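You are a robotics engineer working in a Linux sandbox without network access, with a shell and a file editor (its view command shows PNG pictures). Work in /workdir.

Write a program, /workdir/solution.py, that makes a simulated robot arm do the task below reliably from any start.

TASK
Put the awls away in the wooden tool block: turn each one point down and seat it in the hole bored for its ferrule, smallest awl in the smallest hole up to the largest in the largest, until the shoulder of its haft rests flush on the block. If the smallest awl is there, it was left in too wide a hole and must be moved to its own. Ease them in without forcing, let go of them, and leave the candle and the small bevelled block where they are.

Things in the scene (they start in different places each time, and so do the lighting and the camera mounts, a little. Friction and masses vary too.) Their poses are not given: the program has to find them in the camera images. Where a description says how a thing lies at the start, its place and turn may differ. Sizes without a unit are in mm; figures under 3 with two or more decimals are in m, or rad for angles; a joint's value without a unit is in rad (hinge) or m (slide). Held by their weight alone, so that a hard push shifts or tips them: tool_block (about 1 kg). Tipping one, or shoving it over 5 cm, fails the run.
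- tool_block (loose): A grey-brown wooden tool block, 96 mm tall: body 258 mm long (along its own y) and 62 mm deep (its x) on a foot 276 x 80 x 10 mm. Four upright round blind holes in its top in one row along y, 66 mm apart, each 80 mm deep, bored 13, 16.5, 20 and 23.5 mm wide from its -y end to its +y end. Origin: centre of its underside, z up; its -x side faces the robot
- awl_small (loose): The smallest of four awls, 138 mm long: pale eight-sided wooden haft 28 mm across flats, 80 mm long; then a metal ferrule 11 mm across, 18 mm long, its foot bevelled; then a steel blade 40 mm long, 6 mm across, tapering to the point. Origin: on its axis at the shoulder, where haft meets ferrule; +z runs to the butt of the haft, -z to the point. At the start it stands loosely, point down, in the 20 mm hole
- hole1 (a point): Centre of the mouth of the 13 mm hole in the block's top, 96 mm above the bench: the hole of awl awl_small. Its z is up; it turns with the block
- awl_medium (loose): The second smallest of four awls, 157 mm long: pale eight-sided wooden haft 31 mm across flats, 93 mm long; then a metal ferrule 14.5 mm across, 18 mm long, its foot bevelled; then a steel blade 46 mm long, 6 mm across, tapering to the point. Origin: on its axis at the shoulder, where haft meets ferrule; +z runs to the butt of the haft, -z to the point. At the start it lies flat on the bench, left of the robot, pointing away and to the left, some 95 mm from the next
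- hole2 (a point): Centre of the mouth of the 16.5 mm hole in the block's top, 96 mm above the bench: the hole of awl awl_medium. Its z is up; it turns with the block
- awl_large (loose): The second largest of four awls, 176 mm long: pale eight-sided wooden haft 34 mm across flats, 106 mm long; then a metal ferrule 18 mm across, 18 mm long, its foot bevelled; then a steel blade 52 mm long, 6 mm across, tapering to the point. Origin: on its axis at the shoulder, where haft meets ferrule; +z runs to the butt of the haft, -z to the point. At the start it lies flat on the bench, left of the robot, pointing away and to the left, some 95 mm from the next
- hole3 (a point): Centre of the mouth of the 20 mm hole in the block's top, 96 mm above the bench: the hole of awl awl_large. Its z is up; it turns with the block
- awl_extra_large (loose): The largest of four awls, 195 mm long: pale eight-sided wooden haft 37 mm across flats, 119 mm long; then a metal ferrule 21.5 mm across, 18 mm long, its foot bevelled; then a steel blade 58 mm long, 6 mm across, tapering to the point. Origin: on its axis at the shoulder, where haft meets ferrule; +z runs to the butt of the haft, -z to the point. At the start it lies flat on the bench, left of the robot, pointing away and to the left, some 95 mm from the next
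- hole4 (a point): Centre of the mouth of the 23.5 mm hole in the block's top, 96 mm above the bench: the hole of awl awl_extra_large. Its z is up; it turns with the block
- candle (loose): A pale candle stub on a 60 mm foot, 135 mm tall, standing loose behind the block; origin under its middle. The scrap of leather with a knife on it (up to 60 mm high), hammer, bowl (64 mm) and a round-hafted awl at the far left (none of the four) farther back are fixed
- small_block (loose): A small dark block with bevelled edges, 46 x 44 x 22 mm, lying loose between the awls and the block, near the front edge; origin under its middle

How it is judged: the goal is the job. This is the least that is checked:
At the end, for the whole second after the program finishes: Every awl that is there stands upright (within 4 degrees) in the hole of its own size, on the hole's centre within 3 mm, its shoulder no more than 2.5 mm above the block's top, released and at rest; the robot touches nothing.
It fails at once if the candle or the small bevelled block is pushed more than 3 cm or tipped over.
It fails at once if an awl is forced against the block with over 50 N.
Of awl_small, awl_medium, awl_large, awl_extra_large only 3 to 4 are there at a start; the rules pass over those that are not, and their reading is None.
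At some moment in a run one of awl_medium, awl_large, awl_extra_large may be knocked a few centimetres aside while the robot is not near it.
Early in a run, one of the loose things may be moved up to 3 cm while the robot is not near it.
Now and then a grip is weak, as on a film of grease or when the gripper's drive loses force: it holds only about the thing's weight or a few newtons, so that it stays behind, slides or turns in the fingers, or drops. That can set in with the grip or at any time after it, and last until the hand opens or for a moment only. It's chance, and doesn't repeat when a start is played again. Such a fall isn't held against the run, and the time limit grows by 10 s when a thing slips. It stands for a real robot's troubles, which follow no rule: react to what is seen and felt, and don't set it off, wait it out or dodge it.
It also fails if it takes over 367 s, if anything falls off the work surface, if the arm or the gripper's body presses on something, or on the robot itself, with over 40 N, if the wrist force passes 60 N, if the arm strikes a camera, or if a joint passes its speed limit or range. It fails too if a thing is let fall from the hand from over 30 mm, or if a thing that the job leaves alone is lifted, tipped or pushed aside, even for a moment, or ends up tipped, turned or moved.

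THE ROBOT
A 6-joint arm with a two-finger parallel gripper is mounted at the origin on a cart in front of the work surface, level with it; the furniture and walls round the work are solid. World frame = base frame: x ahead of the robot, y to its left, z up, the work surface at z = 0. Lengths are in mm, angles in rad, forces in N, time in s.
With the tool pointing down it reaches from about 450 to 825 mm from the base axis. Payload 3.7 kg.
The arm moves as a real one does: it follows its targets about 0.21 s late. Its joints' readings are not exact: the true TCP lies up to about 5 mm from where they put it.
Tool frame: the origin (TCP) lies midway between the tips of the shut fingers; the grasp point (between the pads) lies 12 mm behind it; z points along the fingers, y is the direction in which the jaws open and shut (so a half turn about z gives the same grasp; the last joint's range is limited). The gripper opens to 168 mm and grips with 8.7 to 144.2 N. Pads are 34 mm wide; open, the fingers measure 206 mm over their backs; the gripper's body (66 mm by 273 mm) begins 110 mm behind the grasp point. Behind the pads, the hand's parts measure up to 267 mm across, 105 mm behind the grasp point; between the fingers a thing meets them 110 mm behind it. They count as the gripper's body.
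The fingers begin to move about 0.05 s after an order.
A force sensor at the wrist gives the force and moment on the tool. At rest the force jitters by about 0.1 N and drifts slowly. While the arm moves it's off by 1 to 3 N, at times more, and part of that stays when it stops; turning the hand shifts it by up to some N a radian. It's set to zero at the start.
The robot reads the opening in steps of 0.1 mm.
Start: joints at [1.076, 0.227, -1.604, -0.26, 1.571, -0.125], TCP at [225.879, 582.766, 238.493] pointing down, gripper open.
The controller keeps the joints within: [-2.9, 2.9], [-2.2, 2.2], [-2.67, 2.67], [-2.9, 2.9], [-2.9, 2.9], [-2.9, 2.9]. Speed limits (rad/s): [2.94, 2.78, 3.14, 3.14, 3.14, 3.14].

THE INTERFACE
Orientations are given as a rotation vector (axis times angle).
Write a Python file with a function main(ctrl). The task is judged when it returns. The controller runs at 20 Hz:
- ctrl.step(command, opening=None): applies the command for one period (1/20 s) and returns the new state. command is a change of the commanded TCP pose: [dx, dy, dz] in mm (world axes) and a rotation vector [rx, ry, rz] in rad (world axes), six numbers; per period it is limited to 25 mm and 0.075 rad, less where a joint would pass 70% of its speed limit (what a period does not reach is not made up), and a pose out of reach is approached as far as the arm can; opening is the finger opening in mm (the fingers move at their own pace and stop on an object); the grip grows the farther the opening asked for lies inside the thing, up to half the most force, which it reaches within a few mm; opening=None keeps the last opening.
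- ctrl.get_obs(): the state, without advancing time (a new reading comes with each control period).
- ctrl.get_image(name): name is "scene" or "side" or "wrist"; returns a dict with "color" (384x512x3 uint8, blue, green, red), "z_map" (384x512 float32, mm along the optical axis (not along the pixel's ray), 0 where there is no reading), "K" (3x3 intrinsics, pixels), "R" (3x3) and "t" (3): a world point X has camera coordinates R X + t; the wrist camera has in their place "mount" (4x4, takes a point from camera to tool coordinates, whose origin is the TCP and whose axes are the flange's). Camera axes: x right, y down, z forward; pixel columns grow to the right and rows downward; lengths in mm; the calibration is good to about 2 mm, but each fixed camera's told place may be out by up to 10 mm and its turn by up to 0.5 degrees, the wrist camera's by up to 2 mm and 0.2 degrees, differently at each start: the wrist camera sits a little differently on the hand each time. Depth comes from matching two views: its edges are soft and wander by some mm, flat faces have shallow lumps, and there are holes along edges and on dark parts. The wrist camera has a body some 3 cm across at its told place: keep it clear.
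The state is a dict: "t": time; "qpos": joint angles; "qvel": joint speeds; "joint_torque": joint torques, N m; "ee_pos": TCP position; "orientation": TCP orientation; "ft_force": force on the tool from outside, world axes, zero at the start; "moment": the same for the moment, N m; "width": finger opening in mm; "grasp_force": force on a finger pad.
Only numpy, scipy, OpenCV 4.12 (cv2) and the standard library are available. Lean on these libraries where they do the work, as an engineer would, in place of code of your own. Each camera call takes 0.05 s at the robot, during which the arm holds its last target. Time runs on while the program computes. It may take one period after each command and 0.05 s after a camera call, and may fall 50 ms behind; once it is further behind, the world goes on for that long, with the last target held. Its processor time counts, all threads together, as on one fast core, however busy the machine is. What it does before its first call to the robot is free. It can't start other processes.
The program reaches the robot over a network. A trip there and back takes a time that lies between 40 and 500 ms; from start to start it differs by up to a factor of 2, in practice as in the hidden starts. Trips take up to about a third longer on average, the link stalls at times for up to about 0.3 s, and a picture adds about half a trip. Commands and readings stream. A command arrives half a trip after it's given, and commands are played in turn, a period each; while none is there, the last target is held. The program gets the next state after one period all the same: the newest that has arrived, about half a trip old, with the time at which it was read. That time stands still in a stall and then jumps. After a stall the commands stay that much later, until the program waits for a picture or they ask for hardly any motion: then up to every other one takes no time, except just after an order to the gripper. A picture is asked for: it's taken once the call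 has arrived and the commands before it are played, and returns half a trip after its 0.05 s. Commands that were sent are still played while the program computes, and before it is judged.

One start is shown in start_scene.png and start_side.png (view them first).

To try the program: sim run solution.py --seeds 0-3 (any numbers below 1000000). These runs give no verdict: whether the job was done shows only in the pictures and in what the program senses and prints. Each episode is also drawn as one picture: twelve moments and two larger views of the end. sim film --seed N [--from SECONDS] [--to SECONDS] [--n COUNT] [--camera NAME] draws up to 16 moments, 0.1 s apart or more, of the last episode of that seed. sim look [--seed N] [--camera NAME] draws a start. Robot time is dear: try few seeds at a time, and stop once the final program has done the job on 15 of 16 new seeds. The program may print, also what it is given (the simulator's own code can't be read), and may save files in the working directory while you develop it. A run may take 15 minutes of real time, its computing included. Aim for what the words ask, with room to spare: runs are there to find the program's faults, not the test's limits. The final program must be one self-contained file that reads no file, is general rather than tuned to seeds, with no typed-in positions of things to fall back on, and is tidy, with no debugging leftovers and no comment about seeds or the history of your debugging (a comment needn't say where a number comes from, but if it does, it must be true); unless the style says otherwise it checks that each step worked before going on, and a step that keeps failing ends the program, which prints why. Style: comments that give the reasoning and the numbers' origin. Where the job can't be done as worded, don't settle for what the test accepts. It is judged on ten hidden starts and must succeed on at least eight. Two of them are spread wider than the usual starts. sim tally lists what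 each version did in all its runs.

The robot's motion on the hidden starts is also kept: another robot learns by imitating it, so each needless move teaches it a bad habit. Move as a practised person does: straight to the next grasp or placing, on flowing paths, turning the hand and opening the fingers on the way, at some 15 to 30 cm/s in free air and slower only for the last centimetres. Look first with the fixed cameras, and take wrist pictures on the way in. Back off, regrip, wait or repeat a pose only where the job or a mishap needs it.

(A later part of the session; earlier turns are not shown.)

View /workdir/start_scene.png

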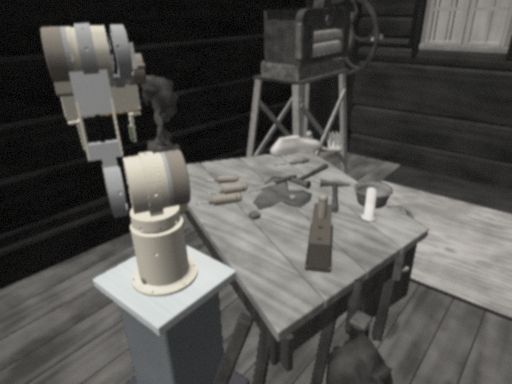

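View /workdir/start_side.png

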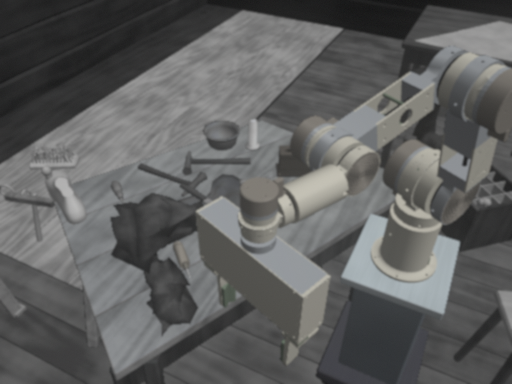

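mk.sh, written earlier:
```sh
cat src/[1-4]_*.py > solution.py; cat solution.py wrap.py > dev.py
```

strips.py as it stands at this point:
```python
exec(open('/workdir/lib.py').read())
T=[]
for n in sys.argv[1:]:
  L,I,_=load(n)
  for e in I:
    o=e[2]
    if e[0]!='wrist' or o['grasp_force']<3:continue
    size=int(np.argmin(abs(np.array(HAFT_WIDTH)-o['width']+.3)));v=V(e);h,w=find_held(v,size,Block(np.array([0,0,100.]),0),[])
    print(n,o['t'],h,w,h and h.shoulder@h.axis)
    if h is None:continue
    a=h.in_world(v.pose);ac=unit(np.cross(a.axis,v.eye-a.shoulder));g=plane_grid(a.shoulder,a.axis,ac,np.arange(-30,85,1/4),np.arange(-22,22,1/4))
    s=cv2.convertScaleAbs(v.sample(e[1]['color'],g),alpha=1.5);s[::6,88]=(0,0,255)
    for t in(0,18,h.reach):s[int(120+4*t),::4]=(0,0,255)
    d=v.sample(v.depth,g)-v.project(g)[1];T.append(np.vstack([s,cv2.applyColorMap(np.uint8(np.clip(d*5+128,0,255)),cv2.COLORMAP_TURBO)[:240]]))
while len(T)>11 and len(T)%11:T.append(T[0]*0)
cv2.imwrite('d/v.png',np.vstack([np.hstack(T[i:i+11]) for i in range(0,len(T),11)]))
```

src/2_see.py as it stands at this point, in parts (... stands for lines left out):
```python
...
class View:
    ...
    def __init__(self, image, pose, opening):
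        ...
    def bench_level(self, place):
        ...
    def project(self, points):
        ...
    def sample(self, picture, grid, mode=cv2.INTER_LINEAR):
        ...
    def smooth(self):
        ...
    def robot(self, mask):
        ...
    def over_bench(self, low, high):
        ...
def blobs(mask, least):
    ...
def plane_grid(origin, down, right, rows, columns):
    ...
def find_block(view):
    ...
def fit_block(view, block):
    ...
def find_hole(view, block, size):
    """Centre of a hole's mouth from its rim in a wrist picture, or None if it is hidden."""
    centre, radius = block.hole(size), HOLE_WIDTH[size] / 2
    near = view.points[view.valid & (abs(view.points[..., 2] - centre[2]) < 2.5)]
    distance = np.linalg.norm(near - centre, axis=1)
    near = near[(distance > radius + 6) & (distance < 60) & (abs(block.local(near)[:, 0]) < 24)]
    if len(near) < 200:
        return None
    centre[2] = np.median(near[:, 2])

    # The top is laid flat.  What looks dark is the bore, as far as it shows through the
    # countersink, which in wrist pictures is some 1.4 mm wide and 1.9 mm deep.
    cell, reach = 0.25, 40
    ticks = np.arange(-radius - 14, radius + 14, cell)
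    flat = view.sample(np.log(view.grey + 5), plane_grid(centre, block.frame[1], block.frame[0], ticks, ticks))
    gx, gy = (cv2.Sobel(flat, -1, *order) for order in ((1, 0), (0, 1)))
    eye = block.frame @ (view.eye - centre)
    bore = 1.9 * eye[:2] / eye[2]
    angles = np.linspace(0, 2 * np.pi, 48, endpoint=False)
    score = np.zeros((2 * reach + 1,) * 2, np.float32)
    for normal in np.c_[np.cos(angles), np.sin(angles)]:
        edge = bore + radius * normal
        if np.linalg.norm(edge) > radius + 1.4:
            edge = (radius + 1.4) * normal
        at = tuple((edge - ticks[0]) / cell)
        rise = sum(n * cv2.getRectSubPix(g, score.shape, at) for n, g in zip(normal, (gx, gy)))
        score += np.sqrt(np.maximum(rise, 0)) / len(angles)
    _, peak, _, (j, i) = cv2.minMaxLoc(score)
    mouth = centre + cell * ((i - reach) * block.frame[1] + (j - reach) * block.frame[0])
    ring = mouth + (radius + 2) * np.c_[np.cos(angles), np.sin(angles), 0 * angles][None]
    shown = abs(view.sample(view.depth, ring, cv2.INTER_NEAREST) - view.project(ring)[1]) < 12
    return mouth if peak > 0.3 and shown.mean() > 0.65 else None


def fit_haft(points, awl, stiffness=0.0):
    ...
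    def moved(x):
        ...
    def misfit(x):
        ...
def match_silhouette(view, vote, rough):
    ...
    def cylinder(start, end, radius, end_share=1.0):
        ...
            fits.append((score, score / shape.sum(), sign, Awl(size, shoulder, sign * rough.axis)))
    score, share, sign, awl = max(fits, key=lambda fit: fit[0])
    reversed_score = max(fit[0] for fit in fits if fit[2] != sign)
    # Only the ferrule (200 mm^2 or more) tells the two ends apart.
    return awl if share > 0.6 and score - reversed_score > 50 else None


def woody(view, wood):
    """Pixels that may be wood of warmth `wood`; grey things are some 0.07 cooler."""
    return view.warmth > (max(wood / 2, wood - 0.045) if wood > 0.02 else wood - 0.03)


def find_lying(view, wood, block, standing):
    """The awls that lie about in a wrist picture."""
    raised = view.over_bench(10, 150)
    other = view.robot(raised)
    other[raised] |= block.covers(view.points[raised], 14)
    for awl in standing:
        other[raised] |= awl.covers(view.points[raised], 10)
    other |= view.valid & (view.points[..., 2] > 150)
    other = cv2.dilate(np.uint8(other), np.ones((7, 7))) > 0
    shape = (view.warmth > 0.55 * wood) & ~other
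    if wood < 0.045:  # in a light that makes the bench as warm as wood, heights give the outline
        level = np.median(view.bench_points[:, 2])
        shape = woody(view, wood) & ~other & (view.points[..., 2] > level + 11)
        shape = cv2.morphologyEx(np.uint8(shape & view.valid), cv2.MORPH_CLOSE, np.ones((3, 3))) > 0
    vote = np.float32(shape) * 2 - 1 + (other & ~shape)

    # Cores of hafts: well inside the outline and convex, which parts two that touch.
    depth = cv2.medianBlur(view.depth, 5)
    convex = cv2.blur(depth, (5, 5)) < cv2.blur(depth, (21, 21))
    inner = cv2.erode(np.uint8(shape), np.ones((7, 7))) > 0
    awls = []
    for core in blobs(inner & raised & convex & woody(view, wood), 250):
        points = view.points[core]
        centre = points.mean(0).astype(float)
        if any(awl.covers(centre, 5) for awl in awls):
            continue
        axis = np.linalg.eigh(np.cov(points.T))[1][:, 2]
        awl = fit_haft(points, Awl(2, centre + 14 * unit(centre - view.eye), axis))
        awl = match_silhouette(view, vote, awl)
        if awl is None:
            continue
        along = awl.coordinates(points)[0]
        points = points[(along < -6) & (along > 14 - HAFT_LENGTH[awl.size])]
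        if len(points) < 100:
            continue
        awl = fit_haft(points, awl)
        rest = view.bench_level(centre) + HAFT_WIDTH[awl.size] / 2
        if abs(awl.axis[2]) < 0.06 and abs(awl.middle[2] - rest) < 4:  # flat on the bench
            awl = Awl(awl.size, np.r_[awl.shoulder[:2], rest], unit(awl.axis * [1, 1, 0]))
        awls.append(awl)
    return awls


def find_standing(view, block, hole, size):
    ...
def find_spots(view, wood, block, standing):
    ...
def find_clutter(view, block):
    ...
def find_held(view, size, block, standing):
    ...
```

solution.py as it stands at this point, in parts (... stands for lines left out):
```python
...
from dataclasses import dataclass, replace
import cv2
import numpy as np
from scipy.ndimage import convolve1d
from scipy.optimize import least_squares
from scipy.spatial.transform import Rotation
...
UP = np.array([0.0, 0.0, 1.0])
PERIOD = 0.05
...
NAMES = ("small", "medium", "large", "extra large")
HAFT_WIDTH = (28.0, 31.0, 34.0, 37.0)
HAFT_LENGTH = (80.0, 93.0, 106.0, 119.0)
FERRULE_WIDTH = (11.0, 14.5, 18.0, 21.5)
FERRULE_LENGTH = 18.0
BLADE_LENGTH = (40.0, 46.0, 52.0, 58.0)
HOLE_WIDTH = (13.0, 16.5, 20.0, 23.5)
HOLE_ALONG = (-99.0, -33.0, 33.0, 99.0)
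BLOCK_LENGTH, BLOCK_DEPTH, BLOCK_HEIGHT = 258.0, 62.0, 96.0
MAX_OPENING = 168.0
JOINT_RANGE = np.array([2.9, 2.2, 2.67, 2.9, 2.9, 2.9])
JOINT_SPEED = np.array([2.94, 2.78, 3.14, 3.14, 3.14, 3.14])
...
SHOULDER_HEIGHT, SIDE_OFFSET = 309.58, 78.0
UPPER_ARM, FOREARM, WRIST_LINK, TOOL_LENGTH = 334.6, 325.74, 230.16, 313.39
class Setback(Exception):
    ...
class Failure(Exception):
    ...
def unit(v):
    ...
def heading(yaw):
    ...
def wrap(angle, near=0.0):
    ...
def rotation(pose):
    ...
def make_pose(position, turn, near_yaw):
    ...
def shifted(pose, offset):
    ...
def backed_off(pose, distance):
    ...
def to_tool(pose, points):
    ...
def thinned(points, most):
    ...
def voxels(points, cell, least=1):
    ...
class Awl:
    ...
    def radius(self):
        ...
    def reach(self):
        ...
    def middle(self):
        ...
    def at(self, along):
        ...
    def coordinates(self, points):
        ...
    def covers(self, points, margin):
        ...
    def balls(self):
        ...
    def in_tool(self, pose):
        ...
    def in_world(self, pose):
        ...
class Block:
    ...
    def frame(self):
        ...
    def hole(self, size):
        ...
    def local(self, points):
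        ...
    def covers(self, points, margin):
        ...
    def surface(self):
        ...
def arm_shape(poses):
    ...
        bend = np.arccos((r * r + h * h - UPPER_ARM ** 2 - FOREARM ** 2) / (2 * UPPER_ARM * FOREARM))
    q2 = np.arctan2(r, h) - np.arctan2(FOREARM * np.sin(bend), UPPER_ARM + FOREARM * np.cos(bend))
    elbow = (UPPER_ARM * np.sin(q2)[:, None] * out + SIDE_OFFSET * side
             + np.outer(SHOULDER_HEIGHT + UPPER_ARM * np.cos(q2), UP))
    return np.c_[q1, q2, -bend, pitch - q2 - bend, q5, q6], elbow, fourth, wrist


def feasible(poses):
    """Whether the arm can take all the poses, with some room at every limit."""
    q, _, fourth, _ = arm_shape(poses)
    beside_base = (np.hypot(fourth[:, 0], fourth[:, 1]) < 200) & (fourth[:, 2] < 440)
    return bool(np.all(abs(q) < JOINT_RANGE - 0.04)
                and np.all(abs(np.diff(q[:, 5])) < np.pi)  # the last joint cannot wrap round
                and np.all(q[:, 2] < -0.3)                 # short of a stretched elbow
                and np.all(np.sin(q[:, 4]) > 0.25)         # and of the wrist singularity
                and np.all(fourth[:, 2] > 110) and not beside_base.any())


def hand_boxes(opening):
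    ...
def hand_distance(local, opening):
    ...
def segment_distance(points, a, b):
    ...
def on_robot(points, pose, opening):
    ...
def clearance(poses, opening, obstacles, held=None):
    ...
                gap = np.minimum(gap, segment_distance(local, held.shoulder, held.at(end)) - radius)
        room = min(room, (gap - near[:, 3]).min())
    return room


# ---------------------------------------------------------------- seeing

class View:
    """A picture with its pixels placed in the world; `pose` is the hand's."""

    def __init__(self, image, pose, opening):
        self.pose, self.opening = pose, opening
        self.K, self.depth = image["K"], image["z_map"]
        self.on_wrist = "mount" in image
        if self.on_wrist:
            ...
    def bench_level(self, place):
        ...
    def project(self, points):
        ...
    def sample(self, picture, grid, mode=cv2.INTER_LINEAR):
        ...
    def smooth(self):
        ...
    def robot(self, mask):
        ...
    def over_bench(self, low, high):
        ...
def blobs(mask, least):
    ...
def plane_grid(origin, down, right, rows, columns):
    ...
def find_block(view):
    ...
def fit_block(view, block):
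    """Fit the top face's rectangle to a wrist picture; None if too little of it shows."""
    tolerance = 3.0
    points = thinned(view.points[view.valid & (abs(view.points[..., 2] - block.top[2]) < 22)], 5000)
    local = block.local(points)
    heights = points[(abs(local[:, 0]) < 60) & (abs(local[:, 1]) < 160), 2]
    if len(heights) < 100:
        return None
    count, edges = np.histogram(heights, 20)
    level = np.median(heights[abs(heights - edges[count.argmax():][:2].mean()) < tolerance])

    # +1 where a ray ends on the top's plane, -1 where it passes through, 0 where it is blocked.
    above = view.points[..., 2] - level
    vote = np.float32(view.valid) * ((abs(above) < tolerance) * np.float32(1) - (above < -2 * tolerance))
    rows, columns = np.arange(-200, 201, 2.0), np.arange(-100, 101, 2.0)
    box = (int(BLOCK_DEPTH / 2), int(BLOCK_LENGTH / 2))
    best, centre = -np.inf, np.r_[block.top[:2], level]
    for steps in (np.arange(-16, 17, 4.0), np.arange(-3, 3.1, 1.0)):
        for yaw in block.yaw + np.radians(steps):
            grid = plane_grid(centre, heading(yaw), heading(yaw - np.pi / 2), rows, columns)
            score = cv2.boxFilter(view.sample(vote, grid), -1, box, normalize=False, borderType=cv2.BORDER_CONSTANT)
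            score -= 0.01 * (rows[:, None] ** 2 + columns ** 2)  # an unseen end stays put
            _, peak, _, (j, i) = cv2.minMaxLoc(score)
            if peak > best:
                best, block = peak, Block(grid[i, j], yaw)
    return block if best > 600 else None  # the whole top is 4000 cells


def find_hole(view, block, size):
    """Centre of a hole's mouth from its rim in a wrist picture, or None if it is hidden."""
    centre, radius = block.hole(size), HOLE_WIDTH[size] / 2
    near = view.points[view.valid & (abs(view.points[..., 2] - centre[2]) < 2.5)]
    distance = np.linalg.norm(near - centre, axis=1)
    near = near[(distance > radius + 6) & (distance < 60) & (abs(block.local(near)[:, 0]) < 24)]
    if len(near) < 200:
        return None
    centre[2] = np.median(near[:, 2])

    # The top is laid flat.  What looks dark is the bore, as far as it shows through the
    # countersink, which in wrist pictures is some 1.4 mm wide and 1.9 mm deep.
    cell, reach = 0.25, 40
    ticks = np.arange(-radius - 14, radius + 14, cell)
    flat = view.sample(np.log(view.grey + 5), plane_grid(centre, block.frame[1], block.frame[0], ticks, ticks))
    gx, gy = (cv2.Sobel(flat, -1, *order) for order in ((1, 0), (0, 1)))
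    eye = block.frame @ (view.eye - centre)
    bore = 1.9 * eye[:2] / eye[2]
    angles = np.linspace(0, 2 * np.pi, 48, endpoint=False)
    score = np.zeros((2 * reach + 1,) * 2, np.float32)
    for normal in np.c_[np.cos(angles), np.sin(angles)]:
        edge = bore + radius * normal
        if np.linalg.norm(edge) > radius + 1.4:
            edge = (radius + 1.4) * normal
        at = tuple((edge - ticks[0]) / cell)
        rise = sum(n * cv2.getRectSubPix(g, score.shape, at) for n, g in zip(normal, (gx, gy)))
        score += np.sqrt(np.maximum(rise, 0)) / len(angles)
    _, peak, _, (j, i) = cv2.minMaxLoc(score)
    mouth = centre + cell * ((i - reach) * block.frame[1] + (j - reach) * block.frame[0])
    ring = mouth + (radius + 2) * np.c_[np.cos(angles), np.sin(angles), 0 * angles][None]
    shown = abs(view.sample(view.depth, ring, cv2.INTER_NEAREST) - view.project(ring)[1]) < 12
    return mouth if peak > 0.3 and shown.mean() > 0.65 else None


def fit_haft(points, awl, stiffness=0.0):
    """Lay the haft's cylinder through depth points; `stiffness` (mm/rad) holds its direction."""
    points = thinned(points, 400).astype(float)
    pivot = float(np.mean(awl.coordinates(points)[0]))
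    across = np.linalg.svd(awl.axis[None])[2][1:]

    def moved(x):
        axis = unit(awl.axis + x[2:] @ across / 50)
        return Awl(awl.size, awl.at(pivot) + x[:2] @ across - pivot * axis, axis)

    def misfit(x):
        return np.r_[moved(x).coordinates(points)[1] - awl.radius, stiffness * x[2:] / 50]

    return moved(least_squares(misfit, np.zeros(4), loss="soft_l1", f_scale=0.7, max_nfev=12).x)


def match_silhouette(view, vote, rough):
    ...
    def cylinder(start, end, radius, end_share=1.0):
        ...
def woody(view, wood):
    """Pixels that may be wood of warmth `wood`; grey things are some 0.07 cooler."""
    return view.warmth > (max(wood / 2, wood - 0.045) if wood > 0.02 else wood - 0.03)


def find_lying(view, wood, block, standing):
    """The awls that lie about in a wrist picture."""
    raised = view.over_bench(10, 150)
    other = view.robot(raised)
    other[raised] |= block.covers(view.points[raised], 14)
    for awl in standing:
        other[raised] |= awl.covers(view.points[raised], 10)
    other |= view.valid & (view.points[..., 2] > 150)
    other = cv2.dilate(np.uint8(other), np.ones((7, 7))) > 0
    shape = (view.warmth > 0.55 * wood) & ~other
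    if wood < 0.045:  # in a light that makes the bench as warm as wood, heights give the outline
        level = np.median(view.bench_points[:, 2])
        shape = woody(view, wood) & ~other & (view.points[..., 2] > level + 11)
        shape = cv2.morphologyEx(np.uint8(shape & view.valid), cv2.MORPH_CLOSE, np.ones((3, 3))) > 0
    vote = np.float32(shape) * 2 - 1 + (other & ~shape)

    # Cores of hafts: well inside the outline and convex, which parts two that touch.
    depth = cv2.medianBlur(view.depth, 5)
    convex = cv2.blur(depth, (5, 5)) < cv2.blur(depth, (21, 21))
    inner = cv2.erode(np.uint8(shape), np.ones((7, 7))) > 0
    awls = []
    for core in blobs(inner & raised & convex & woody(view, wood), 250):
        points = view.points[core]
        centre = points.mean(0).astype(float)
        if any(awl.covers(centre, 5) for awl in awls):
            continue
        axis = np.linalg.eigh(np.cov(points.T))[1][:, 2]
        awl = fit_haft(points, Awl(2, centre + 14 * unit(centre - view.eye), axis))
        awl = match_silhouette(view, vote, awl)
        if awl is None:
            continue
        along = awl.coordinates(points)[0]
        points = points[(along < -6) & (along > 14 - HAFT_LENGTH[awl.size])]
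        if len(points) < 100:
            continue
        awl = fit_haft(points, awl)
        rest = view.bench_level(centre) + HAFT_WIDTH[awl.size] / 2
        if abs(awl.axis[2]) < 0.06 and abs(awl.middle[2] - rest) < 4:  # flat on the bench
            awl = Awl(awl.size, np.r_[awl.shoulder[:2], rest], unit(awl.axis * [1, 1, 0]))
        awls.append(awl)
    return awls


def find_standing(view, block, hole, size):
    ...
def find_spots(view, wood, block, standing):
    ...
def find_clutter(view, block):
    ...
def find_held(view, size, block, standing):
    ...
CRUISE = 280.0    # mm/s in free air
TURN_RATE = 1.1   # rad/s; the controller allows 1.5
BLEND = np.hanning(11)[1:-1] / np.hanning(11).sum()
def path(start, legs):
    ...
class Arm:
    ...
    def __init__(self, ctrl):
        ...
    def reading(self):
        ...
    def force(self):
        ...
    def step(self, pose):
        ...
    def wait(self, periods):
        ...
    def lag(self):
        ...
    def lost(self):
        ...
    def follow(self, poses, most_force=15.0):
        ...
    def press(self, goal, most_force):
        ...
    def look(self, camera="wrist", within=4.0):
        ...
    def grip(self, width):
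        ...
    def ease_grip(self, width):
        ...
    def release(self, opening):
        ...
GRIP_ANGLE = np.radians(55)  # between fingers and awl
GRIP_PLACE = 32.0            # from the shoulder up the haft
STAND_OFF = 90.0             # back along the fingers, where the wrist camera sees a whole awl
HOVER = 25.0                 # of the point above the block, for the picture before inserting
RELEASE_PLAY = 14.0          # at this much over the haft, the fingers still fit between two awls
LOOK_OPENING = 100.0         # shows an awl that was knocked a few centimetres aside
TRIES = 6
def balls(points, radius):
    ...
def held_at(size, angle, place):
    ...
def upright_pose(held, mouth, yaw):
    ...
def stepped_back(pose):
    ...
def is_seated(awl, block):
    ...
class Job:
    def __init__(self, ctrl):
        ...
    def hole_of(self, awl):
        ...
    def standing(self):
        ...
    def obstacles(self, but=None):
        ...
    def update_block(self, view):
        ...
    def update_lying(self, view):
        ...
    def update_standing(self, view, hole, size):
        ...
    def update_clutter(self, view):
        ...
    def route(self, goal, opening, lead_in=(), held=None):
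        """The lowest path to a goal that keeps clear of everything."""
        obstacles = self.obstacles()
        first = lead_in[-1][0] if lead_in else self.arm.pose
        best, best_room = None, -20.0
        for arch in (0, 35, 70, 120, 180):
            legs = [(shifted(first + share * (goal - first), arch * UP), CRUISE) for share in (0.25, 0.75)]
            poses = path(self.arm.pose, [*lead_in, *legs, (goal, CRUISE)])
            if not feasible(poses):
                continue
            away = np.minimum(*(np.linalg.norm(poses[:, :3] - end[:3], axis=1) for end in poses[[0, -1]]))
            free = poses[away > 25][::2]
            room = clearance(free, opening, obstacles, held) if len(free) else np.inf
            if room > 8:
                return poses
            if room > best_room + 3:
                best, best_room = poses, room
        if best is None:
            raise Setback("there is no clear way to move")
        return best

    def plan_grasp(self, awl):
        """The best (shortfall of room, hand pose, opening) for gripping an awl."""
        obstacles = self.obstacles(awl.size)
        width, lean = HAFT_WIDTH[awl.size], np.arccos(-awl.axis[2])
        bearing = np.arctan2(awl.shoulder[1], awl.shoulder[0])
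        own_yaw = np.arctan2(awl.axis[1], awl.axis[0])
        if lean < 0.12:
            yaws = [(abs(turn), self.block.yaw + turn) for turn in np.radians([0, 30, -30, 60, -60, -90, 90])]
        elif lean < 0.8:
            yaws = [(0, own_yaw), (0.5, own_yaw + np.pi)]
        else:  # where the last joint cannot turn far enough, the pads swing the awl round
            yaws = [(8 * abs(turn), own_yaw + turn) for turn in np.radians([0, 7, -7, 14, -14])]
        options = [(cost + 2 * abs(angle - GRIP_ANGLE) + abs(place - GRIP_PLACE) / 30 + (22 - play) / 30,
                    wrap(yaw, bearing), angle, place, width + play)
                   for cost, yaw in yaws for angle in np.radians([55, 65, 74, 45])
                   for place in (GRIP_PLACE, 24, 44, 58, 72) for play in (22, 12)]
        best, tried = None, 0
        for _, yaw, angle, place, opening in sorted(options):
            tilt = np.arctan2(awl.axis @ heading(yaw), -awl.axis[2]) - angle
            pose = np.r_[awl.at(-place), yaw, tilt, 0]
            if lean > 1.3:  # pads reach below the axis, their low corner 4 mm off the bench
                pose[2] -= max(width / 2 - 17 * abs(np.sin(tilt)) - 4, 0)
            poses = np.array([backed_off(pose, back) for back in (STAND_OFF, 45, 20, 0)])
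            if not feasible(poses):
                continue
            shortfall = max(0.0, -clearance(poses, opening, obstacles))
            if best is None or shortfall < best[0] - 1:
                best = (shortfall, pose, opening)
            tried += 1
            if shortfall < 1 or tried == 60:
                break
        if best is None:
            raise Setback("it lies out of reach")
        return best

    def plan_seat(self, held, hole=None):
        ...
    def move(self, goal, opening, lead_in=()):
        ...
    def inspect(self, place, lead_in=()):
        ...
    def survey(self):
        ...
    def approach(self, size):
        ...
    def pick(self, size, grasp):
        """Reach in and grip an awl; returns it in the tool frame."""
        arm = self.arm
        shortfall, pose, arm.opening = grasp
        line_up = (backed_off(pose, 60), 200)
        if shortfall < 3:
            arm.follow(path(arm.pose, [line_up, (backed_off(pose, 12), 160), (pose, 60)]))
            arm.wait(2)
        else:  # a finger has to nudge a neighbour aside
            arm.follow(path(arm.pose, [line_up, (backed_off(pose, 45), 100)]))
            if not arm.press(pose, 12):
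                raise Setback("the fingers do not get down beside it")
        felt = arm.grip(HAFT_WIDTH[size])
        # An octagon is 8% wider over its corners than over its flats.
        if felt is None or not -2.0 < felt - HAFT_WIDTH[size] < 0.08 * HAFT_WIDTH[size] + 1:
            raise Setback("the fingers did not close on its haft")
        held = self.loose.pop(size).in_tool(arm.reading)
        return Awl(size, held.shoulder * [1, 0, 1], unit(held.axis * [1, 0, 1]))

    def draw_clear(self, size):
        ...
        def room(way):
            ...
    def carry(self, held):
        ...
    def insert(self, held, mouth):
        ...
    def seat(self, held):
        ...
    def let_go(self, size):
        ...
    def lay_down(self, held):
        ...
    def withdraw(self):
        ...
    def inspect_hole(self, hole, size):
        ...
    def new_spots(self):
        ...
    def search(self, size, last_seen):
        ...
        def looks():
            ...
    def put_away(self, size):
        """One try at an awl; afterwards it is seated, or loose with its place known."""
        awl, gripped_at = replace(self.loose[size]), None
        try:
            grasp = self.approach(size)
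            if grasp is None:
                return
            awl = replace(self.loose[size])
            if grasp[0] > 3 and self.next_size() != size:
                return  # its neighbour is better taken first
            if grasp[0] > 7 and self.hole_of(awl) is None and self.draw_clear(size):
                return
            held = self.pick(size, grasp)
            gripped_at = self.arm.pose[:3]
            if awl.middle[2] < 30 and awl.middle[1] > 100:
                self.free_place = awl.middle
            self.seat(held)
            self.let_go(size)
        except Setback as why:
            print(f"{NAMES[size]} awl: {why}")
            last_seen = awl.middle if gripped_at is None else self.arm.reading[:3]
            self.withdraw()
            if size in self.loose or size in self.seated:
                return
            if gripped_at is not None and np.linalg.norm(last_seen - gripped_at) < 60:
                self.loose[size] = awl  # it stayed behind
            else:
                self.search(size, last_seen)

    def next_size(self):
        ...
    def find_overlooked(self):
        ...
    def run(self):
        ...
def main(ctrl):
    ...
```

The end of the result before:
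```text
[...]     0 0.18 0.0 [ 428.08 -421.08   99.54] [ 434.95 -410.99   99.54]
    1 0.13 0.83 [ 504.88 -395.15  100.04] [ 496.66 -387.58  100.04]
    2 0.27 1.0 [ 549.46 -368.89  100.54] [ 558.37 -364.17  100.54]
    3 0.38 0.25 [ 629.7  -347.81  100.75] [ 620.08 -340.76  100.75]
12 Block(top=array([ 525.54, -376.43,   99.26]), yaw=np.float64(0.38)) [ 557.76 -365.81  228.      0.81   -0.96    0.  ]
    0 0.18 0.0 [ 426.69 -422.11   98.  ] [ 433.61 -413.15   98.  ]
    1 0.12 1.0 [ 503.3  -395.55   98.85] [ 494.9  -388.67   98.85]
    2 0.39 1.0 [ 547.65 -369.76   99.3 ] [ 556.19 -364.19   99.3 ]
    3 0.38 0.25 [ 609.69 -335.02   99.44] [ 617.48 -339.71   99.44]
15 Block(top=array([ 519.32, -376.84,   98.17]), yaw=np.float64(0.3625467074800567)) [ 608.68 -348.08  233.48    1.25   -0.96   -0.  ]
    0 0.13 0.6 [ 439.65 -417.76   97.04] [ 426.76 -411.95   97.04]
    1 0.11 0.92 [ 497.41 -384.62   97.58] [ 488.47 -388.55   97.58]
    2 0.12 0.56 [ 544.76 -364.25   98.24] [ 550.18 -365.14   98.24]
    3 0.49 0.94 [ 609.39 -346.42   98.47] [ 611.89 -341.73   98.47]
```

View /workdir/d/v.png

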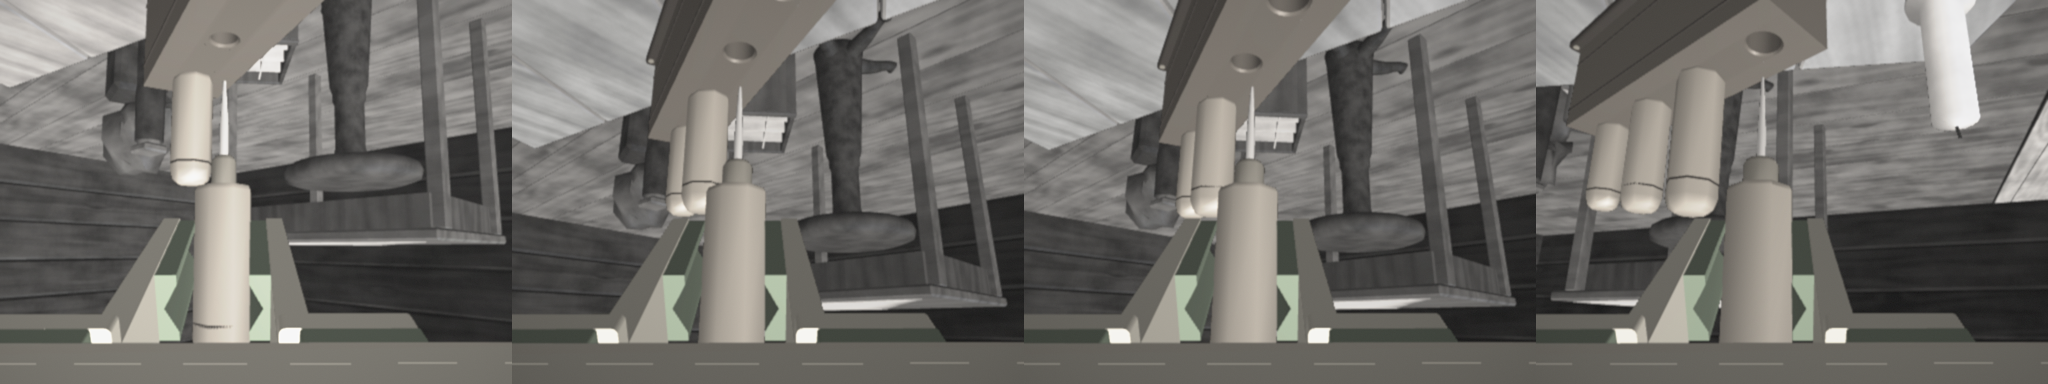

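```bash
cd /workdir; cat > ed.py <<'E'
class Ed:
    def __init__(s,f):s.f='src/'+f;s.s=open(s.f).read()
    def __enter__(s):return s
    def __exit__(s,t,*a):
        if t is None:open(s.f,'w').write(s.s)
    def rep(s,a,b):
        assert a in s.s,a
        s.s=s.s.replace(a,b)
    def cut(s,a,b,new):
        i=s.s.index(a);j=s.s.index(b,i) if b else len(s.s);s.s=s.s[:i]+new+s.s[j:]
E
python3 - <<'E'
from ed import Ed
with Ed('2_see.py') as e:
    e.cut("    # +1 where a ray ends","    rows, columns = np.arange(-200",'''    # +1 where a ray ends on the top's plane, -1 where it passes through, 0 where it is
    # blocked or where the depth merely droops towards an edge.
    above = view.points[..., 2] - level
    through = (above < -40) | ((above < -2 * tolerance) & view.smooth())
    vote = np.float32(view.valid & (abs(above) < tolerance)) - (view.valid & through)
''')
    e.cut("    # The top is laid flat.","    ring = mouth",'''    # The top is laid flat.  The strong edge, light or dark, is that of the bore as far as it
    # shows through the countersink, which in wrist pictures is 1.4 mm wide and 1.9 mm deep.
    cell, reach = 0.25, 60
    ticks = np.arange(-radius - 19, radius + 19, cell)
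    flat = view.sample(np.log(view.grey + 5), plane_grid(centre, block.frame[1], block.frame[0], ticks, ticks))
    gx, gy = (cv2.Sobel(flat, -1, *order) for order in ((1, 0), (0, 1)))
    eye = block.frame @ (view.eye - centre)
    bore = 1.9 * eye[:2] / eye[2]
    angles = np.linspace(0, 2 * np.pi, 48, endpoint=False)
    score = np.zeros((2 * reach + 1,) * 2, np.float32)
    for c, s in zip(np.cos(angles), np.sin(angles)):
        edge = bore + radius * np.array([c, s])
        if np.linalg.norm(edge) > radius + 1.4:
            edge = (radius + 1.4) * np.array([c, s])
        x, y = (cv2.getRectSubPix(g, score.shape, tuple((edge - ticks[0]) / cell)) for g in (gx, gy))
        radial = abs(c * x + s * y) - abs(c * y - s * x)
        score += np.sqrt(np.clip(radial, 0, 0.5)) / len(angles)
    _, peak, _, (j, i) = cv2.minMaxLoc(score)
    mouth = centre + cell * ((i - reach) * block.frame[1] + (j - reach) * block.frame[0])
''')
    e.cut("    shape = (view.warmth > 0.55","        along = awl.coordinates(points)[0]",'''    height = view.points[..., 2] - np.median(view.bench_points[:, 2])
    candidate = woody(view, wood) & ~other & ((height > 8) | ~view.valid)

    # Cores of hafts: well inside the outline and convex, which parts two that touch.
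    depth = cv2.medianBlur(view.depth, 5)
    convex = cv2.blur(depth, (5, 5)) < cv2.blur(depth, (21, 21))
    inner = cv2.erode(np.uint8(candidate), np.ones((7, 7))) > 0
    awls = []
    for core in blobs(inner & raised & convex & (height > 18), 250):
        points = view.points[core]
        centre = points.mean(0).astype(float)
        if any(awl.covers(centre, 5) for awl in awls):
            continue
        axis = np.linalg.eigh(np.cov(points.T))[1][:, 2]
        awl = fit_haft(points, Awl(2, centre + 14 * unit(centre - view.eye), axis))
        # Colour gives the sharper outline, unless the light leaves wood and bench alike.
        warmth = np.median(view.warmth[core])
        if abs(warmth) > FAINTEST:
            shape = view.warmth / warmth > 0.55
        else:
            shape = cv2.medianBlur(np.uint8(view.valid & (height > 14)), 5) > 0
        awl = match_silhouette(view, np.where(other, 0, 2 * shape - 1).astype(np.float32), awl)
        if awl is None:
            continue
''')
    e.rep("(max(wood / 2, wood - 0.045) if wood > 0.02 else wood - 0.03)","(max(wood / 2, wood - 0.045) if wood > 2 * FAINTEST else wood - 0.03)")
    e.rep("\nclass View:","\nFAINTEST = 0.012  # least usable difference in warmth: four times a picture's noise\n\n\nclass View:")
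with Ed('1_head.py') as e:
    e.rep('''def feasible(poses):
    """Whether the arm can take all the poses, with some room at every limit."""''','''def feasible(poses, least_bend=0.6):
    """Whether the arm can take all the poses, with some room at every limit.

    An elbow bent by 0.6 leaves 3 cm of reach in hand for corrections.
    """''')
    e.rep("np.all(q[:, 2] < -0.3)                 # short of a stretched elbow","np.all(q[:, 2] < -least_bend)")
    e.rep("# and of the wrist singularity","# short of the wrist singularity")
with Ed('4_job.py') as e:
    e.rep('''(goal, CRUISE)])
            if not feasible(poses):''','''(goal, CRUISE)])
            if not feasible(poses, 0.2):''')
    e.rep('''            poses = np.array([backed_off(pose, back) for back in (STAND_OFF, 45, 20, 0)])
''','''            poses = np.array([backed_off(pose, back) for back in (STAND_OFF, 45, 20, 0)])
            if lean < 0.8:  # it is looked at from higher up, and drawn out upwards
                poses = np.r_[poses, [stepped_back(pose), shifted(pose, (awl.reach + HOVER) * UP)]]
''')
    e.rep('''        # An octagon is 8% wider''','''        if felt and self.hole_of(self.loose[size]) is None:
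            # The fingers measure a lying haft's flats better than the camera does.
            actual = int(np.argmin(abs(np.array(HAFT_WIDTH) - 0.4 - felt)))
            if actual != size and actual not in self.seated and abs(HAFT_WIDTH[actual] - 0.4 - felt) < 0.3:
                self.loose[actual], size = replace(self.loose.pop(size), size=actual), actual
        # An octagon is 8% wider''')
    e.rep("            gripped_at = self.arm.pose[:3]\n","            gripped_at, size = self.arm.pose[:3], held.size\n            awl.size = size\n")
E
sh mk.sh; cat > t5.py <<'E'
exec(open('/workdir/lib.py').read())
src=open('solution.py').read();i=src.index('def find_hole');exec(src[i:src.index('def fit_haft')].replace("    return mouth if peak","    if shown.mean()>.65:print('   ',size,round(peak,2),shown.mean().round(2),mouth,block.local(mouth)-block.local(centre))\n    return mouth if peak"))
for n in (302211,303337,294650):
  L,I,_=load(n);j=Job(Fake(I));b=j.block
  for k,e in enumerate(I):
    if e[0]=='wrist' and e[2]['ee_pos'][1]<0:
        v=V(e);c=fit_block(v,b);print(k,c)
        if c:
          for s in range(4):find_hole(v,c,s)
ok=bad=0
for f in sorted(glob.glob('d/run_*')+glob.glob('d/sv_*')):
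    I=pickle.load(open(f,'rb'))[1];j=Job(Fake(I))
    for e in I:
        if e[0]=='wrist' and e[2]['ee_pos'][1]>50:
            r=[]
            for FAINTEST,w in((.012,j.wood),(9,0)):
                v=V(e)
                if w==0:v.warmth*=0
                r.append(sorted((round(a.middle[0],-1),a.size) for a in find_lying(v,w,j.block,[])))
            print(f,[x[1] for x in r[0]],[x[1] for x in r[1]])
E
python3 t5.py
```

```text
3 Block(top=array([ 520.34, -377.75,   99.12]), yaw=np.float64(0.3757224144531875))
    0 0.13 0.9 [ 416.46 -423.03   98.15] [  4.   -14.25   0.  ]
    1 0.18 0.77 [ 484.75 -394.48   98.28] [ 2.5  -6.25  0.  ]
    3 0.39 0.96 [ 608.09 -346.09   99.52] [ 2.75 -5.75  0.  ]
4 Block(top=array([ 517.09, -380.89,   99.53]), yaw=np.float64(0.3931757069731308))
    0 0.33 1.0 [ 424.77 -419.99   99.53] [ 0.75 -1.25  0.  ]
    1 0.32 0.79 [ 484.23 -400.2    99.68] [ 5.25 -4.75  0.  ]
5 Block(top=array([ 517.75, -376.62,  104.82]), yaw=np.float64(0.3757224144531875))
    1 0.34 1.0 [ 487.73 -391.15  104.6 ] [ 2.5  -0.25  0.  ]
    2 0.46 0.94 [ 549.31 -367.4   105.04] [ 3.   -0.25  0.  ]
7 Block(top=array([ 517.35, -381.08,   98.5 ]), yaw=np.float64(0.3757224144531875))
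    1 0.31 1.0 [ 485.35 -395.32   98.6 ] [ 1.5 -2.   0. ]
8 Block(top=array([ 521.13, -373.55,  103.33]), yaw=np.float64(0.3582691219332442))
    2 0.24 0.92 [ 548.35 -367.1   103.25] [ 3.5  -5.25  0.  ]
    3 0.37 0.88 [ 609.66 -343.34  103.59] [ 2.75 -5.5   0.  ]
10 Block(top=array([ 515.49, -381.81,   98.46]), yaw=np.float64(0.3757224144531875))
    2 0.38 0.94 [ 546.56 -370.63   98.55] [1. 0. 0.]
11 Block(top=array([ 518.79, -378.7 ,  100.62]), yaw=np.float64(0.3582691219332442))
    2 0.36 0.98 [ 547.82 -369.97  100.62] [ 2.   -2.75  0.  ]
12 Block(top=array([ 518.79, -378.7 ,   99.22]), yaw=np.float64(0.3582691219332442))
    2 0.36 0.94 [ 547.12 -370.23   99.3 ] [ 2.  -3.5  0. ]
13 Block(top=array([ 523.33, -374.42,  103.53]), yaw=np.float64(0.3757224144531875))
    3 0.37 0.92 [ 609.88 -342.43  103.78] [ 2.   -6.75  0.  ]
15 Block(top=array([ 518.48, -378.48,   98.34]), yaw=np.float64(0.3757224144531875))
    3 0.45 0.94 [ 609.53 -346.33   98.49] [ 3.5 -2.5  0. ]
16 Block(top=array([ 520.43, -371.68,  101.72]), yaw=np.float64(0.3582691219332442))
3 Block(top=array([ 544.4 , -369.98,  100.13]), yaw=np.float64(0.566249136237751))
    3 0.7 0.83 [ 625.55 -318.69  100.21] [ 0.25 -3.    0.  ]
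4 Block(top=array([ 545.05, -367.53,   99.33]), yaw=np.float64(0.5487958437178077))
    0 0.36 0.98 [ 458.19 -425.32   98.92] [ 4.   -5.25  0.  ]
    3 0.65 0.88 [ 625.76 -319.34   99.58] [ 1. -5.  0.]
7 Block(top=array([ 542.71, -371.05,   98.91]), yaw=np.float64(0.566249136237751))
    1 0.54 0.79 [ 513.73 -389.77   98.86] [ 0.25 -1.5   0.  ]
    3 0.63 0.98 [ 625.8  -320.01   99.36] [ 1.5 -1.5  0. ]
8 Block(top=array([ 542.3 , -366.86,   98.83]), yaw=np.float64(0.5487958437178077))
    0 0.5 1.0 [ 460.98 -425.09   98.26] [ 7.25 -0.75  0.  ]
    1 0.57 0.98 [ 517.11 -389.89   98.53] [ 6.5 -0.5  0. ]
    3 0.63 0.85 [ 629.53 -318.8    99.5 ] [4.5 0.5 0. ]
9 Block(top=array([ 544.  , -365.82,   98.12]), yaw=np.float64(0.5487958437178077))
    0 0.4 1.0 [ 459.18 -425.01   97.3 ] [ 6.25 -4.25  0.  ]
    1 0.49 0.96 [ 515.18 -389.6    97.95] [ 5.25 -4.    0.  ]
    3 0.63 0.96 [ 627.7  -319.63   98.69] [ 4.25 -3.5   0.  ]
10 Block(top=array([ 546.71, -366.14,   99.21]), yaw=np.float64(0.566249136237751))
    0 0.32 1.0 [ 456.85 -425.64   98.05] [ 2.   -8.75  0.  ]
    1 0.42 0.81 [ 513.1  -390.17   98.64] [ 2.25 -8.25  0.  ]
    3 0.63 0.92 [ 625.96 -319.32   99.4 ] [ 3. -7.  0.]
11 Block(top=array([ 542.71, -371.05,   98.62]), yaw=np.float64(0.566249136237751))
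    0 0.65 0.98 [ 457.61 -425.44   98.6 ] [ 0.25 -2.    0.  ]
12 Block(top=array([ 543.33, -368.29,  103.52]), yaw=np.float64(0.566249136237751))
    1 0.62 0.98 [ 516.23 -386.7   103.5 ] [1.   0.25 0.  ]
    2 0.7 0.96 [ 572.27 -351.37  103.57] [1.25 0.5  0.  ]
14 Block(top=array([ 537.56, -374.45,   98.27]), yaw=np.float64(0.5487958437178077))
    1 0.66 0.9 [ 514.88 -390.08   98.35] [1.5 5.5 0. ]
15 Block(top=array([ 544.67, -363.07,  104.2 ]), yaw=np.float64(0.5487958437178077))
    2 0.63 0.98 [ 570.71 -350.08  104.08] [ 2.5 -4.   0. ]
    3 0.7 0.81 [ 627.06 -314.75  104.28] [ 1.75 -3.5   0.  ]
17 Block(top=array([ 539.93, -370.66,   98.6 ]), yaw=np.float64(0.5487958437178077))
    2 0.67 0.94 [ 570.4  -354.37   98.77] [2.  1.5 0. ]
18 Block(top=array([ 547.32, -363.38,  103.35]), yaw=np.float64(0.566249136237751))
    3 0.64 0.79 [ 627.01 -315.39  103.41] [ 2.25 -6.    0.  ]
3 Block(top=array([ 494.55, -247.74,   99.63]), yaw=np.float64(0.9251703632574131))
    3 0.56 0.9 [ 551.56 -172.06   99.84] [ 0.   -4.25  0.  ]
4 Block(top=array([ 496.49, -251.41,   99.88]), yaw=np.float64(0.9426236557773564))
    0 0.53 1.0 [ 436.43 -333.24   99.91] [-0.5 -2.5  0. ]
5 Block(top=array([ 498.55, -245.75,  103.16]), yaw=np.float64(0.9251703632574131))
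    1 0.51 0.85 [ 474.48 -277.7   103.32] [-0. -7.  0.]
    2 0.63 1.0 [ 513.2  -224.23  103.39] [-1.25 -7.    0.  ]
7 Block(top=array([ 497.08, -246.64,   99.8 ]), yaw=np.float64(0.9600769482972997))
    2 0.55 0.98 [ 512.59 -226.67   99.88] [ 1.25 -7.75  0.  ]
8 Block(top=array([ 495.6 , -245.82,  104.59]), yaw=np.float64(0.9426236557773564))
    3 0.53 0.85 [ 550.9  -170.11  104.73] [ 0.25 -5.25  0.  ]
10 Block(top=array([ 495.94, -248.28,   99.52]), yaw=np.float64(0.9600769482972997))
    3 0.56 0.83 [ 550.35 -173.15   99.58] [ 1.5  -6.25  0.  ]
11 Block(top=array([ 496.33, -241.41,  105.73]), yaw=np.float64(0.9426236557773564))
d/run_294650.pkl [3, 2] [3, 2]
d/run_294650.pkl [2] [2]
d/run_294650.pkl [3] [3]
d/run_299144.pkl [3, 2] [3, 2]
d/run_299144.pkl [3, 2] [3, 2]
d/run_299144.pkl [3, 2] [3, 2]
d/run_299144.pkl [3, 2] [3, 2]
d/run_299144.pkl [3, 2] [3, 2]
d/run_299144.pkl [3, 2] [3, 2]
d/run_299144.pkl [3] [3]
d/run_299660.pkl [2, 3] [2, 3, 3, 3]
d/run_299966.pkl [2, 3] [2, 3]
d/run_299966.pkl [2, 3] [2, 3]
d/run_299966.pkl [3] [3]
d/run_302211.pkl [2, 3, 1] [2, 3, 1]
d/run_302211.pkl [2, 3, 1] [2, 3, 1]
d/run_302211.pkl [2, 3] [2, 3]
d/run_302211.pkl [3] [3]
d/run_303337.pkl [2, 1] [2, 3, 1, 3, 3]
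d/run_303337.pkl [2, 1] [2, 1]
d/run_303337.pkl [2] [2]
d/sv_285188.pkl [1, 3] [1, 3, 3, 3]
d/sv_288607.pkl [1, 2, 3] [1, 3, 2, 3, 3, 3]
d/sv_289161.pkl [3, 2] [3, 3, 2, 3, 3]
d/sv_291930.pkl [2, 3, 1] [2, 3, 3, 1, 3]
d/sv_299144.pkl [3, 2] [3, 3, 2, 3]
d/sv_299707.pkl [2, 1, 3] [2, 3, 1, 3, 3, 3]
d/sv_299966.pkl [2] [2, 3, 3, 3]
d/sv_303337.pkl [2, 1] [2, 3, 1, 3]
d/sv_304887.pkl [3, 1, 2] [3, 3, 1, 2, 3, 2, 3]
d/sv_314747.pkl [3, 1] [3, 3, 1, 3, 3]
```

```bash
cd /workdir; python3 - <<'E'
from ed import Ed
with Ed('2_see.py') as e:
    e.rep("peak > 0.3 and","peak > 0.24 and")
    e.rep("def woody(",'''def is_round(view, awl):
    """Whether the depth picture shows a haft's curve where the awl is thought to be."""
    across = unit(np.cross(awl.axis, view.eye - awl.shoulder))
    front = np.cross(across, awl.axis)
    angles = np.radians([-50, -25, 0, 25, 50])
    arc = awl.radius * (np.outer(np.cos(angles), front) + np.outer(np.sin(angles), across))
    grid = awl.at(np.linspace(14 - HAFT_LENGTH[awl.size], -6, 20))[:, None] + arc
    depth = view.sample(view.depth, grid, cv2.INTER_NEAREST)
    error = (depth - view.project(grid)[1])[depth > 0]
    error = error[error > -25]  # a finger may be in the way
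    return len(error) > 35 and np.mean(abs(error) < 2.5) > 0.8


def woody(''')
    e.rep("        rest = view.bench_level(centre)","        if not is_round(view, awl):\n            continue\n        rest = view.bench_level(centre)")
E
sh mk.sh; python3 t5.py | grep pkl
```

```text
d/run_294650.pkl [3, 2] [3, 2]
d/run_294650.pkl [2] [2]
d/run_294650.pkl [3] [3]
d/run_299144.pkl [3] [3]
d/run_299144.pkl [3, 2] [3, 2]
d/run_299144.pkl [3, 2] [3, 2]
d/run_299144.pkl [3, 2] [3, 2]
d/run_299144.pkl [3, 2] [3, 2]
d/run_299144.pkl [3, 2] [3, 2]
d/run_299144.pkl [3] [3]
d/run_299660.pkl [2, 3] [2, 3]
d/run_299966.pkl [2, 3] [2, 3]
d/run_299966.pkl [2, 3] [2, 3]
d/run_299966.pkl [3] [3]
d/run_302211.pkl [2, 3, 1] [2, 3, 1]
d/run_302211.pkl [2, 3, 1] [2, 3, 1]
d/run_302211.pkl [2, 3] [2, 3]
d/run_302211.pkl [3] [3]
d/run_303337.pkl [2, 1] [2, 1]
d/run_303337.pkl [2, 1] [2, 1]
d/run_303337.pkl [2] [2]
d/sv_285188.pkl [1, 3] [1, 3]
d/sv_288607.pkl [1, 2, 3] [1, 2, 3]
d/sv_289161.pkl [3, 2] [3, 2]
d/sv_291930.pkl [2, 3, 1] [2, 3, 1]
d/sv_299144.pkl [3, 2] [3, 2]
d/sv_299707.pkl [2, 1, 3] [2, 1, 3]
d/sv_299966.pkl [2] [2]
d/sv_303337.pkl [2, 1] [2, 1]
d/sv_304887.pkl [3, 1, 2] [3, 1, 2]
d/sv_314747.pkl [3, 1] [3, 1]
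```

```bash
cd /workdir; cat > t6.py <<'E'
exec(open('/workdir/lib.py').read())
src=open('solution.py').read();i=src.index('def is_round');exec(src[i:src.index('def woody')].replace("    return len(error) > 35","    R.append((round(awl.middle[1]),len(error),*[round(np.mean(abs(error)<t),2) for t in (2.5,3.5)],round(awl.middle[2]),round(awl.axis[2],2)))\n    return len(error) > 35"))
for f in sorted(glob.glob('d/run_*')+glob.glob('d/sv_*')):
    I=pickle.load(open(f,'rb'))[1];j=Job(Fake(I));R=[];v=V(I[2]);v.warmth*=0;find_lying(v,0,j.block,[]);print(f,np.array(R).tolist())
E
python3 t6.py
```

```text
d/run_294650.pkl [[277.0, 99.0, 0.87, 0.93, 23.0, 0.0], [279.0, 100.0, 0.92, 0.96, 21.0, -0.0]]
d/run_299144.pkl [[317.0, 100.0, 0.87, 0.92, 22.0, 0.0], [304.0, 100.0, 0.8, 0.89, 21.0, 0.01]]
d/run_299660.pkl [[325.0, 100.0, 0.87, 0.93, 23.0, 0.0], [208.0, 96.0, 0.89, 0.96, 21.0, 0.01], [92.0, 87.0, 0.55, 0.57, 26.0, -0.01], [56.0, 54.0, 0.41, 0.5, 7.0, 0.06]]
d/run_299966.pkl [[339.0, 100.0, 0.9, 0.94, 21.0, 0.0], [235.0, 100.0, 0.92, 1.0, 19.0, -0.0]]
d/run_302211.pkl [[335.0, 100.0, 0.87, 0.94, 21.0, 0.01], [252.0, 99.0, 0.88, 0.92, 19.0, 0.0], [338.0, 100.0, 0.92, 0.96, 18.0, 0.02]]
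d/run_303337.pkl [[70.0, 74.0, 0.35, 0.46, 34.0, 0.04], [117.0, 98.0, 0.49, 0.62, 12.0, -0.05], [160.0, 100.0, 0.88, 0.95, 19.0, 0.0], [-4.0, 100.0, 0.56, 0.61, 8.0, 0.0], [220.0, 99.0, 0.89, 0.93, 18.0, -0.01]]
d/sv_285188.pkl [[220.0, 99.0, 0.93, 0.96, 23.0, 0.01], [114.0, 99.0, 0.38, 0.57, 13.0, -0.07], [308.0, 100.0, 0.9, 0.96, 20.0, -0.01], [-6.0, 88.0, 0.44, 0.55, 10.0, 0.02]]
d/sv_288607.pkl [[333.0, 70.0, 0.94, 0.97, 22.0, -0.01], [203.0, 100.0, 0.91, 0.99, 19.0, 0.0], [66.0, 72.0, 0.39, 0.43, 36.0, 0.02], [180.0, 100.0, 0.93, 0.97, 17.0, 0.01], [-8.0, 87.0, 0.52, 0.59, 7.0, 0.01], [104.0, 90.0, 0.51, 0.57, 10.0, -0.11]]
d/sv_289161.pkl [[258.0, 99.0, 0.86, 0.94, 24.0, -0.01], [216.0, 99.0, 0.9, 0.96, 24.0, 0.0], [119.0, 100.0, 0.35, 0.47, 15.0, 0.05], [77.0, 73.0, 0.34, 0.34, 35.0, 0.12], [1.0, 84.0, 0.54, 0.61, 11.0, 0.02], [108.0, 87.0, 0.48, 0.57, 14.0, -0.12]]
d/sv_291930.pkl [[289.0, 99.0, 0.88, 0.94, 24.0, -0.0], [255.0, 100.0, 0.94, 0.97, 22.0, 0.01], [311.0, 96.0, 0.92, 0.98, 22.0, -0.01], [69.0, 63.0, 0.33, 0.4, 38.0, 0.02], [-5.0, 82.0, 0.46, 0.59, 11.0, 0.02]]
d/sv_299144.pkl [[316.0, 100.0, 0.93, 0.97, 23.0, 0.0], [303.0, 98.0, 0.83, 0.93, 22.0, -0.0], [118.0, 100.0, 0.29, 0.48, 14.0, -0.05], [0.0, 85.0, 0.52, 0.6, 9.0, 0.0], [124.0, 100.0, 0.46, 0.55, 6.0, 0.08]]
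d/sv_299707.pkl [[288.0, 100.0, 0.91, 0.97, 24.0, -0.01], [230.0, 99.0, 0.9, 0.96, 20.0, -0.01], [67.0, 71.0, 0.3, 0.35, 37.0, 0.02], [184.0, 99.0, 0.91, 0.93, 20.0, -0.01], [-7.0, 85.0, 0.56, 0.64, 9.0, 0.01], [121.0, 99.0, 0.51, 0.61, 7.0, 0.08]]
d/sv_299966.pkl [[235.0, 100.0, 0.91, 0.93, 20.0, 0.01], [116.0, 100.0, 0.33, 0.51, 13.0, -0.06], [69.0, 78.0, 0.4, 0.44, 36.0, 0.03], [-3.0, 85.0, 0.48, 0.64, 8.0, 0.02], [101.0, 88.0, 0.47, 0.52, 13.0, -0.12]]
d/sv_303337.pkl [[159.0, 100.0, 0.9, 0.94, 19.0, -0.01], [219.0, 100.0, 0.95, 0.96, 19.0, -0.0], [-5.0, 88.0, 0.55, 0.6, 9.0, 0.04], [104.0, 87.0, 0.46, 0.6, 12.0, -0.11]]
d/sv_304887.pkl [[303.0, 99.0, 0.93, 0.95, 22.0, -0.01], [304.0, 100.0, 0.92, 0.94, 21.0, 0.01], [69.0, 71.0, 0.39, 0.42, 34.0, 0.08], [212.0, 100.0, 0.84, 0.9, 19.0, 0.01], [-6.0, 79.0, 0.48, 0.57, 8.0, 0.02], [123.0, 100.0, 0.59, 0.63, 7.0, 0.11], [91.0, 76.0, 0.57, 0.64, 8.0, -0.07]]
d/sv_314747.pkl [[247.0, 100.0, 0.9, 0.96, 26.0, 0.0], [117.0, 99.0, 0.33, 0.51, 16.0, 0.06], [293.0, 98.0, 0.99, 1.0, 24.0, -0.0], [71.0, 65.0, 0.37, 0.42, 39.0, 0.06], [-6.0, 84.0, 0.5, 0.58, 12.0, 0.01]]
```

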